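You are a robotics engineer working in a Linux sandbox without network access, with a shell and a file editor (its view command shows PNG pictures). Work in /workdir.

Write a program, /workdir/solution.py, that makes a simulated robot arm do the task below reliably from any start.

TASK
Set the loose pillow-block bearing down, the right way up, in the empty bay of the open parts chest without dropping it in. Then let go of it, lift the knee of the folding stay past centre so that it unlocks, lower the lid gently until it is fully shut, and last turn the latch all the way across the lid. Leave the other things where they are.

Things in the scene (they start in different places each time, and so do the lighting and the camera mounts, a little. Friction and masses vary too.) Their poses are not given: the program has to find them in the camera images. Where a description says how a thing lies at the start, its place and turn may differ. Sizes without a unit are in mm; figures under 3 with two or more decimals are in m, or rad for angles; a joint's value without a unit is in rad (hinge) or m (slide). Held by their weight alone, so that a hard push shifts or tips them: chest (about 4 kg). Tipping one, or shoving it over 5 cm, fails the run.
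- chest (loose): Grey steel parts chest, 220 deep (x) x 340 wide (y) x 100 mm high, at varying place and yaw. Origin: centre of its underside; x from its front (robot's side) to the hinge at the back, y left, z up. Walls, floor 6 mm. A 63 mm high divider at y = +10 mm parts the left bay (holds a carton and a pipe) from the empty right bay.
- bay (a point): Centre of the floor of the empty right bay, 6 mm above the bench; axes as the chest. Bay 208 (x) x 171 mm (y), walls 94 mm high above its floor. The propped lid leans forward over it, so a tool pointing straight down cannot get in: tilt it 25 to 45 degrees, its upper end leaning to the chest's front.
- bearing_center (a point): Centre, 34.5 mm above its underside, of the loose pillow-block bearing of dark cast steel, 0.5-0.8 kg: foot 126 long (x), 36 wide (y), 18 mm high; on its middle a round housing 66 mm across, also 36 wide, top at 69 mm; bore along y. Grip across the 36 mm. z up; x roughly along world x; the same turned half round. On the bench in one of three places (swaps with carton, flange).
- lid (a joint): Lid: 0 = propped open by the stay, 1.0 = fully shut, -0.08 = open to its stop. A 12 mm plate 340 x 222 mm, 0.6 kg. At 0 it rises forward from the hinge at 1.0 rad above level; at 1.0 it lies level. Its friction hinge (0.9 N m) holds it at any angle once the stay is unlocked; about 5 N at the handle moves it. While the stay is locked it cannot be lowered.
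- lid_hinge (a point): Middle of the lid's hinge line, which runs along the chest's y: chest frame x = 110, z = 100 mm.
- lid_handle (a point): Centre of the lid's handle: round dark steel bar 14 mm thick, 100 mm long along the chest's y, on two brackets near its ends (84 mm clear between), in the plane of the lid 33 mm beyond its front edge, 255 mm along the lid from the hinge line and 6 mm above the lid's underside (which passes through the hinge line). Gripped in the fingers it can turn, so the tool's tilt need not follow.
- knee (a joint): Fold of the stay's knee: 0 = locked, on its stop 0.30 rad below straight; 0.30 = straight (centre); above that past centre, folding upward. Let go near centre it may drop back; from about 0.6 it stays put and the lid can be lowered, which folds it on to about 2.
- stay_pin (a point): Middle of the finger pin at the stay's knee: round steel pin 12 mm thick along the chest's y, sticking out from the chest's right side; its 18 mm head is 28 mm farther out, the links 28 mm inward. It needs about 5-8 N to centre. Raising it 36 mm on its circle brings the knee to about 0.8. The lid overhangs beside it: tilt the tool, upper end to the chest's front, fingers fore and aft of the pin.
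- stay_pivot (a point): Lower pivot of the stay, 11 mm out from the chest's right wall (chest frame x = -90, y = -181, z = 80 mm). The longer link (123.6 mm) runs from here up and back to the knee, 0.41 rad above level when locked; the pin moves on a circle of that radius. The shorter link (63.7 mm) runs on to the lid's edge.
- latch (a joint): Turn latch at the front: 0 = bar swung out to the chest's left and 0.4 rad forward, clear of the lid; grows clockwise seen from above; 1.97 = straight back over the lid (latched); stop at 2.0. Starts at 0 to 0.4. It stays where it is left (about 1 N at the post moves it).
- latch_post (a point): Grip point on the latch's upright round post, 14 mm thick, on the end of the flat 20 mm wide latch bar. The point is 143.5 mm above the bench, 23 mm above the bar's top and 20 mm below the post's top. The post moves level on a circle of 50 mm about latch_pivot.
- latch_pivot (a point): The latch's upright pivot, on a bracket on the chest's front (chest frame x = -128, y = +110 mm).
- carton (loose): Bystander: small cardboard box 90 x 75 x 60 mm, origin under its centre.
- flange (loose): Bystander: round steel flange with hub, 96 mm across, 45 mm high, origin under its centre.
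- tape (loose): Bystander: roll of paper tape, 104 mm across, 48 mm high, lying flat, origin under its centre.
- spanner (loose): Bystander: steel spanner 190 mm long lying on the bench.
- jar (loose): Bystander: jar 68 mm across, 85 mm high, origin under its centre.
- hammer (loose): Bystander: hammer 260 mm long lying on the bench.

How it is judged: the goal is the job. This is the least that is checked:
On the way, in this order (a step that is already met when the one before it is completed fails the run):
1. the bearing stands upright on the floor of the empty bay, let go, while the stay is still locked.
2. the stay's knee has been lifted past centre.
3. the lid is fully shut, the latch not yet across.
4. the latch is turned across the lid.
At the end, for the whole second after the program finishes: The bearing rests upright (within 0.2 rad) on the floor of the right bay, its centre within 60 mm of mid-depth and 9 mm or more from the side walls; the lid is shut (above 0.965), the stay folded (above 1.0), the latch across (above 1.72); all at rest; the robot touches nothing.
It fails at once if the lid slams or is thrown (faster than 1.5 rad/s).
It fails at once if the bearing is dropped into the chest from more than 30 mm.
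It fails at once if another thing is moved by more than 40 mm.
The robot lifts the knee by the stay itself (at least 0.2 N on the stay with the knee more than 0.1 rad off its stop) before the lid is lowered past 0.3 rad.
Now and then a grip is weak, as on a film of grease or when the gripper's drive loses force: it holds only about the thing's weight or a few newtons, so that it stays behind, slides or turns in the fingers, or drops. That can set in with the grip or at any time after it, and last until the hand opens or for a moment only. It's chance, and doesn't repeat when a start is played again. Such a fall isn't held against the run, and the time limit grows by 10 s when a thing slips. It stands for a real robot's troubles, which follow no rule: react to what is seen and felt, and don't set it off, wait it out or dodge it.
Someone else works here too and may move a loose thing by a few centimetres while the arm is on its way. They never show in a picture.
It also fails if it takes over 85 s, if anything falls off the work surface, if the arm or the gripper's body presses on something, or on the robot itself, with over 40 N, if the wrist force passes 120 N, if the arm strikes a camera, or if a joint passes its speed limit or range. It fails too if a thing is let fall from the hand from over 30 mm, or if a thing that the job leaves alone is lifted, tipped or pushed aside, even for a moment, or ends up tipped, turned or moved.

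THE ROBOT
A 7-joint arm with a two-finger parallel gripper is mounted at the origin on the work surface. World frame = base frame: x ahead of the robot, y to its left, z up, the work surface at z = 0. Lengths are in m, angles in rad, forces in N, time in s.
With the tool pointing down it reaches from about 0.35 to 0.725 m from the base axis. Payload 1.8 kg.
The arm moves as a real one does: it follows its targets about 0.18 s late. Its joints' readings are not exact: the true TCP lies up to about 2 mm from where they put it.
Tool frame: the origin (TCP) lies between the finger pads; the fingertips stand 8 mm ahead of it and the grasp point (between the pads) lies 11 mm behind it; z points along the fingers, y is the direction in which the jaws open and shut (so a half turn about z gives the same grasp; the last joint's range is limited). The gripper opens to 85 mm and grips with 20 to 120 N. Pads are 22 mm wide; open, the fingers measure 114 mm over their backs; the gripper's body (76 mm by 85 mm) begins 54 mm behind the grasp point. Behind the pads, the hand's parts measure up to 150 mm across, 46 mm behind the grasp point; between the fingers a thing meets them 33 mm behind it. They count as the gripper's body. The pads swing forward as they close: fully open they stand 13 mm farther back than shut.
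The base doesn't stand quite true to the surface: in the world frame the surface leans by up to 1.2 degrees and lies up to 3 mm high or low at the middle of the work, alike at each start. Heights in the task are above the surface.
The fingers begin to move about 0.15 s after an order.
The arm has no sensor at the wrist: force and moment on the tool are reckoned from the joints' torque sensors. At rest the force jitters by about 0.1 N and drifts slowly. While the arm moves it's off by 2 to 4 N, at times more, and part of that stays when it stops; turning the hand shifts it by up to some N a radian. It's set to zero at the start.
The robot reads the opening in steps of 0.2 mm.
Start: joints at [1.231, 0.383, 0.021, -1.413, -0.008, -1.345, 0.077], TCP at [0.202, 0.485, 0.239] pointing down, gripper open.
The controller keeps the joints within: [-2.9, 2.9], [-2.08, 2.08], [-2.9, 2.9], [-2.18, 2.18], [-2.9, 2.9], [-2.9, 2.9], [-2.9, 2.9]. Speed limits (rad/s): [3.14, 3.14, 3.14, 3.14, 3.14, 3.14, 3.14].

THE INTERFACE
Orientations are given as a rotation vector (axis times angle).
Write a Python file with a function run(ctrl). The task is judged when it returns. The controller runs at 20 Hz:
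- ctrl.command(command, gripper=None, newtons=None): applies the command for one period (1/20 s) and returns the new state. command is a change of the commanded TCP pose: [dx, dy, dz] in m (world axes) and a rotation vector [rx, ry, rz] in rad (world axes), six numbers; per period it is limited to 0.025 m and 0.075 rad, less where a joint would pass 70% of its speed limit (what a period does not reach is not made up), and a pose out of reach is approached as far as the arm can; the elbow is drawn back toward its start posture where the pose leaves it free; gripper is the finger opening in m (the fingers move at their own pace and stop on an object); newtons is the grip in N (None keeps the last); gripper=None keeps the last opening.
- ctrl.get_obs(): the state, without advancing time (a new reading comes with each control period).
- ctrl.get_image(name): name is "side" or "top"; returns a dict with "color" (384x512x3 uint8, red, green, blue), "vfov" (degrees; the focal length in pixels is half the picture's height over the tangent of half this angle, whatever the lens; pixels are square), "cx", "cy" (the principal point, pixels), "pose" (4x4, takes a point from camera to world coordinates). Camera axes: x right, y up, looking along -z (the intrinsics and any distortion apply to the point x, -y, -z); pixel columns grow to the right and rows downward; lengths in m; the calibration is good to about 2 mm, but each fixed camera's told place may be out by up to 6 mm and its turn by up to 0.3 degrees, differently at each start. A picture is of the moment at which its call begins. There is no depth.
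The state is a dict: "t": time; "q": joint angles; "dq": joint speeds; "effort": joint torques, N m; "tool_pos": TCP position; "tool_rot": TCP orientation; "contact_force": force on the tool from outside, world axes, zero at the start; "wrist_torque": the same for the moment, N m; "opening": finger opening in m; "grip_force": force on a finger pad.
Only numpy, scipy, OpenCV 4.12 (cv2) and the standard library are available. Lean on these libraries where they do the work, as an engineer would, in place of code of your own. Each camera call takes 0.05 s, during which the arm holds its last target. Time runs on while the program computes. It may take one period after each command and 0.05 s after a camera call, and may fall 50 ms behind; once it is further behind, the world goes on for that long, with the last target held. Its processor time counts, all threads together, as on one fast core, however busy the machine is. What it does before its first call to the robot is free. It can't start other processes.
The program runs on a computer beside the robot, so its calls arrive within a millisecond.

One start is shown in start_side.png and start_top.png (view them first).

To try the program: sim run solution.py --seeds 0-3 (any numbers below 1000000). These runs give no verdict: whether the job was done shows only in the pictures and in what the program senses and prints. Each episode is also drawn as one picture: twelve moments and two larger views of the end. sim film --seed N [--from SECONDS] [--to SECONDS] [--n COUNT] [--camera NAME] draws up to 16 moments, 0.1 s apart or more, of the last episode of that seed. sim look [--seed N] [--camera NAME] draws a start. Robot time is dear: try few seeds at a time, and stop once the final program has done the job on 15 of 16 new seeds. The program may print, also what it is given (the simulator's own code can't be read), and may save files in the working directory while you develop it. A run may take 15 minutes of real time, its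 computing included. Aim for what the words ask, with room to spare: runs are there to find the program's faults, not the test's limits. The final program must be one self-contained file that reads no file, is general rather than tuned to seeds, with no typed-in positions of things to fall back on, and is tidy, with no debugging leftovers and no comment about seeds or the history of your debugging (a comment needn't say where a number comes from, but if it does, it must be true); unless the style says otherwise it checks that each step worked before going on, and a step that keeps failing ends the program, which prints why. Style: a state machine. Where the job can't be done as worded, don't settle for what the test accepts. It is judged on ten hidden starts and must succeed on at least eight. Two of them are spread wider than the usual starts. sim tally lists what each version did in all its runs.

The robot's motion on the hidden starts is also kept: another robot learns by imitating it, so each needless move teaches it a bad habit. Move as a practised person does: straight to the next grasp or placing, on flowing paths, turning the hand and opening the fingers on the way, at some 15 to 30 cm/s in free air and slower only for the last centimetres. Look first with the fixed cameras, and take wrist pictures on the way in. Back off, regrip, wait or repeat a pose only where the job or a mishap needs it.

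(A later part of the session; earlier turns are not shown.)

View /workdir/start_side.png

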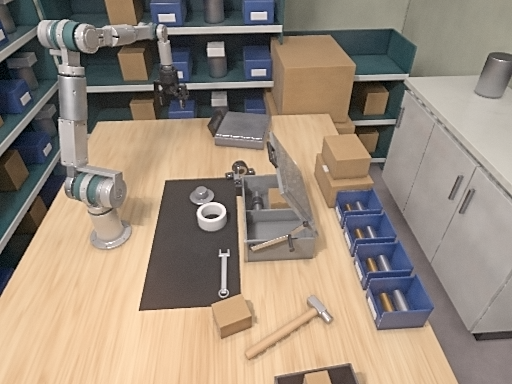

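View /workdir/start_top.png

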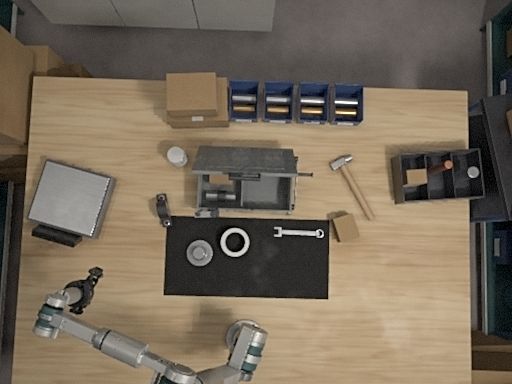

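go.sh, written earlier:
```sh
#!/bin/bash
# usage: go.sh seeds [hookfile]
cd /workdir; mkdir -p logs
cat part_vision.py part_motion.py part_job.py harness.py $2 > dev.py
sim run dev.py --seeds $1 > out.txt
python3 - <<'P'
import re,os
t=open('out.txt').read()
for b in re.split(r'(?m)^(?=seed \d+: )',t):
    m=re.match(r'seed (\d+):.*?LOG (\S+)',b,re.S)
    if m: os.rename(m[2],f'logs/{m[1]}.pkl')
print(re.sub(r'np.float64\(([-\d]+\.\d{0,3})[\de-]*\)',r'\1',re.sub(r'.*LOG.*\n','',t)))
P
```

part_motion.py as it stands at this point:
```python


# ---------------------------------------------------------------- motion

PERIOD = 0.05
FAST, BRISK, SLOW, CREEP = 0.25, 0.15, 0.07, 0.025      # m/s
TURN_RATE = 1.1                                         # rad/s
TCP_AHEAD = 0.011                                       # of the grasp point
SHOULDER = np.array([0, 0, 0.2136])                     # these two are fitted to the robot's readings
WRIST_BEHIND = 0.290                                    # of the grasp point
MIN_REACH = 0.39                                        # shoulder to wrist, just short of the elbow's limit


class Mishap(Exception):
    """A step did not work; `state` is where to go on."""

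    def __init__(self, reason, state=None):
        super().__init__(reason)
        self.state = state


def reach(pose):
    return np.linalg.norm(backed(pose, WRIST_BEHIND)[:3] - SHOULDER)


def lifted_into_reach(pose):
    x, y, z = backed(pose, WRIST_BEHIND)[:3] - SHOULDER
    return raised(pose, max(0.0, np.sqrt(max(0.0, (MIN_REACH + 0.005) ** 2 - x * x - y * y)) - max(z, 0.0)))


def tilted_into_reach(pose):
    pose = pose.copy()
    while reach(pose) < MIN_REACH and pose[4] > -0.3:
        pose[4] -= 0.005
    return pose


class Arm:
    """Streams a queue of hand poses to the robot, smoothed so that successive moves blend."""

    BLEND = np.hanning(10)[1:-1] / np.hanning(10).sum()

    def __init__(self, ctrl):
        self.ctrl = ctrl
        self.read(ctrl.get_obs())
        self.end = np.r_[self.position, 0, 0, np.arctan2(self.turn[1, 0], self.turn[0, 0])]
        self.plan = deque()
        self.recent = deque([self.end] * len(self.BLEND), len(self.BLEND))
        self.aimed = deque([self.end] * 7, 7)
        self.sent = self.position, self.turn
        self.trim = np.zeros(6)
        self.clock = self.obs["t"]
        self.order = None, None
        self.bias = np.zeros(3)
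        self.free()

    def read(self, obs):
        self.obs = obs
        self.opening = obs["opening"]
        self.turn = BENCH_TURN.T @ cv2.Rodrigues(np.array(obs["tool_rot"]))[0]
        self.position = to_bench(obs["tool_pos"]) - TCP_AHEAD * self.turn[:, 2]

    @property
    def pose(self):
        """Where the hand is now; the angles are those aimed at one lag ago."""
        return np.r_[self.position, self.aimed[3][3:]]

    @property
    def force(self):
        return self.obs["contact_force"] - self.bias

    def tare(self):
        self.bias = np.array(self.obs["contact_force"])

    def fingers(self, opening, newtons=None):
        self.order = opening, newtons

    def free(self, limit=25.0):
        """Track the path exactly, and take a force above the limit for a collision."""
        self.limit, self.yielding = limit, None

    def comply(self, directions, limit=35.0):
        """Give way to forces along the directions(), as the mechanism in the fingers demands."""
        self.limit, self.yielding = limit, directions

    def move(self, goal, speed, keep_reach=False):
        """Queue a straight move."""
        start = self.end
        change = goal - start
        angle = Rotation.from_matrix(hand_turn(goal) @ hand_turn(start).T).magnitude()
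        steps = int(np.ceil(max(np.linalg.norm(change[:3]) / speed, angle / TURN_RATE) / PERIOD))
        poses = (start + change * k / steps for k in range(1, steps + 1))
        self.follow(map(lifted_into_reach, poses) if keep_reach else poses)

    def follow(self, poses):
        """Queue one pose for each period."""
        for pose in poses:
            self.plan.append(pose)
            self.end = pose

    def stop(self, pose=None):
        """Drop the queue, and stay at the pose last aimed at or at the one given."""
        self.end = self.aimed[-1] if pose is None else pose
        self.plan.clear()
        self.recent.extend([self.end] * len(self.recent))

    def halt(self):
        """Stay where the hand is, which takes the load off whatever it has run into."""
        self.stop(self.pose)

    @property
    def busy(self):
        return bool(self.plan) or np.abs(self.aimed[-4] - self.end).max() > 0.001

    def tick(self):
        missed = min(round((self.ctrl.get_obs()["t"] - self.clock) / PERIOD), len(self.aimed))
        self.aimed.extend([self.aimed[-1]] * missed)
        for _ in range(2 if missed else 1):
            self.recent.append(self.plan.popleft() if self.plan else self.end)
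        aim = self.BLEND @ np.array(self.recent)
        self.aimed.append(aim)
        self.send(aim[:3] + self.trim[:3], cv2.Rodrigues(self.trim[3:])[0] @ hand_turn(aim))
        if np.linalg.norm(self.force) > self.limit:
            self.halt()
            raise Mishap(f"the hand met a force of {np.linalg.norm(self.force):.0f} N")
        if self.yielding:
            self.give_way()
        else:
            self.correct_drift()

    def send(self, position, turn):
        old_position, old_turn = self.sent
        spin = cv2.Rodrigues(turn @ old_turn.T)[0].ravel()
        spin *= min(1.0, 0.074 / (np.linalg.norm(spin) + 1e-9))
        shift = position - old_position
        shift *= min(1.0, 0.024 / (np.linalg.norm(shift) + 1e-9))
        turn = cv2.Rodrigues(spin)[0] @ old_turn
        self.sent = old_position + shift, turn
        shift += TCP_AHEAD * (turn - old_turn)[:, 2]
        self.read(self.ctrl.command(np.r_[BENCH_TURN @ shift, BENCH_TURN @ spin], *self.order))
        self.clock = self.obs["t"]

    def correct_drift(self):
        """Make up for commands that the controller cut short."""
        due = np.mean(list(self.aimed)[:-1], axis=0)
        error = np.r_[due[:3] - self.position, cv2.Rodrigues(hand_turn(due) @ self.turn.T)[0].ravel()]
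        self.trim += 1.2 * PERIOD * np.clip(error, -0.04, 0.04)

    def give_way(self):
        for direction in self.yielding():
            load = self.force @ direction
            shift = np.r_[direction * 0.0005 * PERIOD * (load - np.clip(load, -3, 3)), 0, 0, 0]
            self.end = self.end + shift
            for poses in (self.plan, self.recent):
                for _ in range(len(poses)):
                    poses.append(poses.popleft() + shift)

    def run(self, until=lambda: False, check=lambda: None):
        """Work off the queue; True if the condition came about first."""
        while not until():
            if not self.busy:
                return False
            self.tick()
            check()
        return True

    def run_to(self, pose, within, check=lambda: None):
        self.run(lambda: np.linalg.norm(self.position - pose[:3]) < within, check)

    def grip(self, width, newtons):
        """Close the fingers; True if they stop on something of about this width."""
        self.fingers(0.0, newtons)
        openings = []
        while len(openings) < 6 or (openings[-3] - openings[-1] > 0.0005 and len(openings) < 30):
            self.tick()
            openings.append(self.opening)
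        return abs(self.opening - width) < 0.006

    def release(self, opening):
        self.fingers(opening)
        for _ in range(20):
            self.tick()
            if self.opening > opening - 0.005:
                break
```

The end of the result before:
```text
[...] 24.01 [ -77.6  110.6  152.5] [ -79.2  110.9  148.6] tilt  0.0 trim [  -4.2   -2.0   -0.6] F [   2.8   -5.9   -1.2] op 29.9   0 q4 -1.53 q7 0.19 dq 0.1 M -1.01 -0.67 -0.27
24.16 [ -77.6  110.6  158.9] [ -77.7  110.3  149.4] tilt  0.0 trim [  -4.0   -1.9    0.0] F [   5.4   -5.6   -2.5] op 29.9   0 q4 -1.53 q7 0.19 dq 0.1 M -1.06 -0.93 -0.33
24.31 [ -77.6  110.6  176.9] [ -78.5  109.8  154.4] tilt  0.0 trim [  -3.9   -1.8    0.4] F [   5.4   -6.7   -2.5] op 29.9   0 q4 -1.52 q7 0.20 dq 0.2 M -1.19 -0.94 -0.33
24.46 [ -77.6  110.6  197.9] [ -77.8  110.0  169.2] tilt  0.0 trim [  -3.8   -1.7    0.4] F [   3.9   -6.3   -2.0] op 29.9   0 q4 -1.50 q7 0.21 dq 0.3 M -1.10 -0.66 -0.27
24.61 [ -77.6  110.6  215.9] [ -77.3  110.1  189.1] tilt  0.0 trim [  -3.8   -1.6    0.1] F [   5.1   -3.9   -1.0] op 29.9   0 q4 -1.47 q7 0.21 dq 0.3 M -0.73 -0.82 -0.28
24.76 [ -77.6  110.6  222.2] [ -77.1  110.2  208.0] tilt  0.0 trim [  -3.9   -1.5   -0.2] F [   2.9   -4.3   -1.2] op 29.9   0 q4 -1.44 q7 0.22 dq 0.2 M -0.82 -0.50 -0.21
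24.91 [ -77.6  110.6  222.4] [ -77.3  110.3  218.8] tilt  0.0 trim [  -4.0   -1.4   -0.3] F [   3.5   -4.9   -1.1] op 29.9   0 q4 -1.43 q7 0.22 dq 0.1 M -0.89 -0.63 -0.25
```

```bash
cd /workdir; python3 - <<'E'
s=open('part_motion.py').read()
s=s.replace('''        self.end = np.r_[self.position, 0, 0, np.arctan2(self.turn[1, 0], self.turn[0, 0])]
''','''        self.end = np.r_[self.position, 0, 0, np.arctan2(self.turn[1, 0], self.turn[0, 0])]
        turn = BENCH_TURN.T @ hand_turn(self.end)
        self.sent = to_bench(START_TCP) - TCP_AHEAD * turn[:, 2], turn
''').replace("        self.sent = self.position, self.turn\n","")
s=s.replace("TCP_AHEAD = 0.011 ","START_TCP = np.array([0.202, 0.485, 0.239])             # the controller's first target, pointing down\nTCP_AHEAD = 0.011 ")
s=s.replace('''        self.trim += 1.2 * PERIOD * np.clip(error, -0.04, 0.04)
''','''        usual = np.repeat([0.010, 0.03], 3)
        self.trim += PERIOD * (0.2 * error + 2.0 * np.clip(error - np.clip(error, -usual, usual), -0.02, 0.02))
''')
s=s.replace('''        self.bias = np.array(self.obs["contact_force"])''','''        self.bias = np.mean(self.forces, axis=0)''')
s=s.replace('''        self.ctrl = ctrl
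''','''        self.ctrl = ctrl
        self.forces = deque(maxlen=5)
''').replace('''        self.opening = obs["opening"]
''','''        self.opening = obs["opening"]
        self.forces.append(obs["contact_force"])
''')
open('part_motion.py','w').write(s)
s=open('part_job.py').read()
s=s.replace('''                return

''','''                self.arm.stop()
                for _ in range(15): self.arm.free(100); self.arm.tick()
                self.look()
                return

''',1)
open('part_job.py','w').write(s)
E
./go.sh 3,7,11,12,8,19 || true
```

```text
seed 3: ran (27.04 s, 0.34 s of it while the program computed)
  peaks (forces smoothed over 0.04 s; joint_speed as a share of its limit): {'wrist_N': 19.38, 'joint_speed': 0.61}; upsets: ['bearing was moved 25 mm at 3.5 s']
  printed:
    0.00 survey
       [ 0.547 -0.039  0.026] 0.38 [ 0.525 -0.324  0.04 ] 0.6631014909201521
    0.00 grasp_bearing
      bearing [  2.  -5. -20.] -0.1
      bearing [  1.  -6. -10.] -0.07
    5.59 stow_bearing
      chest [1. 0. 0.] 0.58
      landed True [0.8 5.3 7.8]
    9.24 unlock_stay
      in bay [  3.   1. -70.] -0.1
      chest [ 1.  1. -5.] 0.56
      pin [ 3.4  0.5 -2.5]
    14.04 shut_lid
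      slope (0.695, 0.539)
      lid 0.05806497676227114 (0.040, 0.553)
      chest [ 2.  1. -5.] 0.57
      handle [ 2.1  3.8 -1.9]
      shut True [-0.1  2.4  9.8]
    19.89 turn_latch
      lid (1.000, 0.682)
      latch (0.32, 0.648)
      chest [ 1.  1. -5.] 0.64
      post [ 0.9  0.6 -0.4]
      latch (1.96, 0.523)
      chest [ 0.  0. -5.] 0.62
seed 7: ran (27.06 s, 0.36 s of it while the program computed)
  peaks (forces smoothed over 0.04 s; joint_speed as a share of its limit): {'wrist_N': 20.54, 'joint_speed': 0.61}
  printed:
    0.00 survey
       [ 0.561 -0.043 -0.08 ] 0.28 [ 0.443 -0.282  0.458] 0.5816943645477295
    0.00 grasp_bearing
      bearing [-1.  0. 10.] 0.58
      bearing [ 0.  0. 10.] 0.58
    5.56 stow_bearing
      chest [1. 1. 0.] 0.57
      landed True [-0.   3.1  8.3]
    9.26 unlock_stay
      in bay [-5.  8. 10.] 0.37
      chest [ 0.  0. 10.] 0.55
      pin [ 1.2 -0.1 -2.1]
    14.06 shut_lid
      slope (0.695, 0.616)
      lid 0.05806497676227114 (0.040, 0.548)
      chest [  3.   1. -20.] 0.52
      handle [ 0.5  4.1 -1.9]
      shut True [-0.9  1.7  8.9]
    19.91 turn_latch
      lid (1.010, 0.660)
      latch (0.32, 0.591)
      chest [  0.   1. -10.] 0.64
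      post [-0.9  0.7  0.3]
      latch (2.04, 0.436)
      chest [  0.   5. -20.] 0.57
seed 11: ran (27.11 s, 0.36 s of it while the program computed)
  peaks (forces smoothed over 0.04 s; joint_speed as a share of its limit): {'wrist_N': 18.6, 'joint_speed': 0.62}
  printed:
    0.00 survey
       [ 0.6   -0.048 -0.138] 0.13999999999999999 [ 0.45  -0.275  0.028] 0.5742408330323266
    0.00 grasp_bearing
      bearing [ 1. -1. 10.] 0.55
      bearing [ 1. -1. 10.] 0.6
    5.36 stow_bearing
      chest [0. 0. 0.] 0.54
      landed True [2.2 0.1 3.3]
    9.01 unlock_stay
      in bay [4. 2. 0.] 0.26
      chest [ 0. -1.  5.] 0.52
      pin [ 1.9 -0.5  0.2]
    13.86 shut_lid
      slope (0.665, 0.395)
      lid 0.05806497676227114 (0.070, 0.478)
      chest [ 0.  0. 20.] 0.54
      handle [ 2.3 -1.4  0.1]
      shut True [-1.7  1.3  2.1]
    19.96 turn_latch
      lid (1.010, 0.462)
      latch (0.52, 0.300)
      chest [ 1.  2. 10.] 0.51
      post [ 0.3 -0.6 -0.4]
      latch (2.04, 0.495)
      chest [ 0. -2. 15.] 0.48
seed 12: ran (25.4 s, 0.35 s of it while the program computed)
  peaks (forces smoothed over 0.04 s; joint_speed as a share of its limit): {'wrist_N': 19.45, 'joint_speed': 0.62}
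  printed:
    0.00 survey
       [ 0.566 -0.002 -0.086] 0.18 [ 0.393  0.242 -0.123] 0.4830240656117924
    0.00 grasp_bearing
      bearing [-1.  0. 10.] 0.46
      bearing [-1.  0. 10.] 0.46
    3.25 stow_bearing
      chest [ 1. -1.  0.] 0.51
      landed True [ 1.5 -1.  -0.4]
    7.65 unlock_stay
      in bay [  3.   0. -10.] 0.21
      chest [-2.  2. -5.] 0.5
      pin [0.3 0.3 0.4]
    12.45 shut_lid
      slope (0.680, 0.456)
      lid 0.05806497676227114 (0.080, 0.436)
      chest [2. 2. 0.] 0.51
      handle [0.3 0.9 0.7]
      shut True [1.6 1.6 8.8]
    18.25 turn_latch
      lid (1.000, 0.520)
      latch (0.199, 0.591)
      chest [  5.  -2. -15.] 0.55
      post [ 0.4 -0.2  0.2]
      latch (1.88, 0.484)
      chest [ 2. -2. -5.] 0.53
seed 8: ran (25.83 s, 0.23 s of it while the program computed)
  peaks (forces smoothed over 0.04 s; joint_speed as a share of its limit): {'wrist_N': 19.08, 'joint_speed': 0.72}; upsets: ['bearing was moved 16 mm at 1.8 s']
  printed:
    0.00 survey
       [ 0.514  0.003 -0.135] 0.30000000000000004 [ 0.512  0.298 -0.373] 0.35625943649246034
    0.00 grasp_bearing
      bearing [-4.  4. 20.] -0.01
      bearing [ 5. -4. 90.] 0.01
    3.38 stow_bearing
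      chest [ 0. -1.  0.] 0.53
      landed True [-0.4  8.9  0.2]
    7.83 unlock_stay
      in bay [ 4. -2. 20.] -0.0
      chest [ 1. -1.  0.] 0.54
      pin [ 7.2 -0.9 -3. ]
    12.73 shut_lid
      slope (0.695, 0.447)
      lid 0.05806497676227114 (0.050, 0.531)
      chest [ 2. -1. -5.] 0.53
      handle [ 2.9  1.6 -1.8]
      shut True [-1.9  3.7  6.8]
    18.68 turn_latch
      lid (1.010, 0.585)
      latch (0.32, 0.735)
      chest [ 1. -2. -5.] 0.66
      post [ 1.7  0.2 -1.1]
      latch (2.04, 0.460)
      chest [-1. -3. -5.] 0.65
seed 19: ran (25.64 s, 0.29 s of it while the program computed)
  peaks (forces smoothed over 0.04 s; joint_speed as a share of its limit): {'wrist_N': 19.43, 'joint_speed': 0.53}
  printed:
    0.00 survey
       [ 0.608  0.048 -0.125] 0.32 [0.344 0.421 0.24 ] 0.45692070906724386
    0.00 grasp_bearing
      bearing [0. 0. 0.] 0.41
      bearing [ -1.   1. -10.] 0.4
    2.94 stow_bearing
      chest [1. 0. 0.] 0.48
      landed True [ 2.1 -0.3  0.1]
    7.84 unlock_stay
      in bay [ 4.  5. 30.] 0.18
      chest [ 1.  2. -5.] 0.49
      pin [-0.1 -1.7  0.8]
    12.64 shut_lid
      slope (0.695, 0.546)
      lid 0.05806497676227114 (0.110, 0.398)
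      chest [-2.  0. 25.] 0.47
      handle [ 3.6 -0.8  0.7]
      shut True [-1.   3.8  6. ]
    18.49 turn_latch
      lid (0.990, 0.532)
      latch (0.559, 0.159)
      chest [ 4. -2. 20.] 0.52
      post [ 1.1 -0.3  0.3]
      latch (2.0, 0.510)
      chest [ 4. -3. 20.] 0.53
seed 3 drawn, picture: /workdir/pics/film_33_3.png
seed 7 drawn, picture: /workdir/pics/film_33_7.png
seed 8 drawn, picture: /workdir/pics/film_33_8.png
seed 11 drawn, picture: /workdir/pics/film_33_11.png
seed 12 drawn, picture: /workdir/pics/film_33_12.png
seed 19 drawn, picture: /workdir/pics/film_33_19.png
6 run
```

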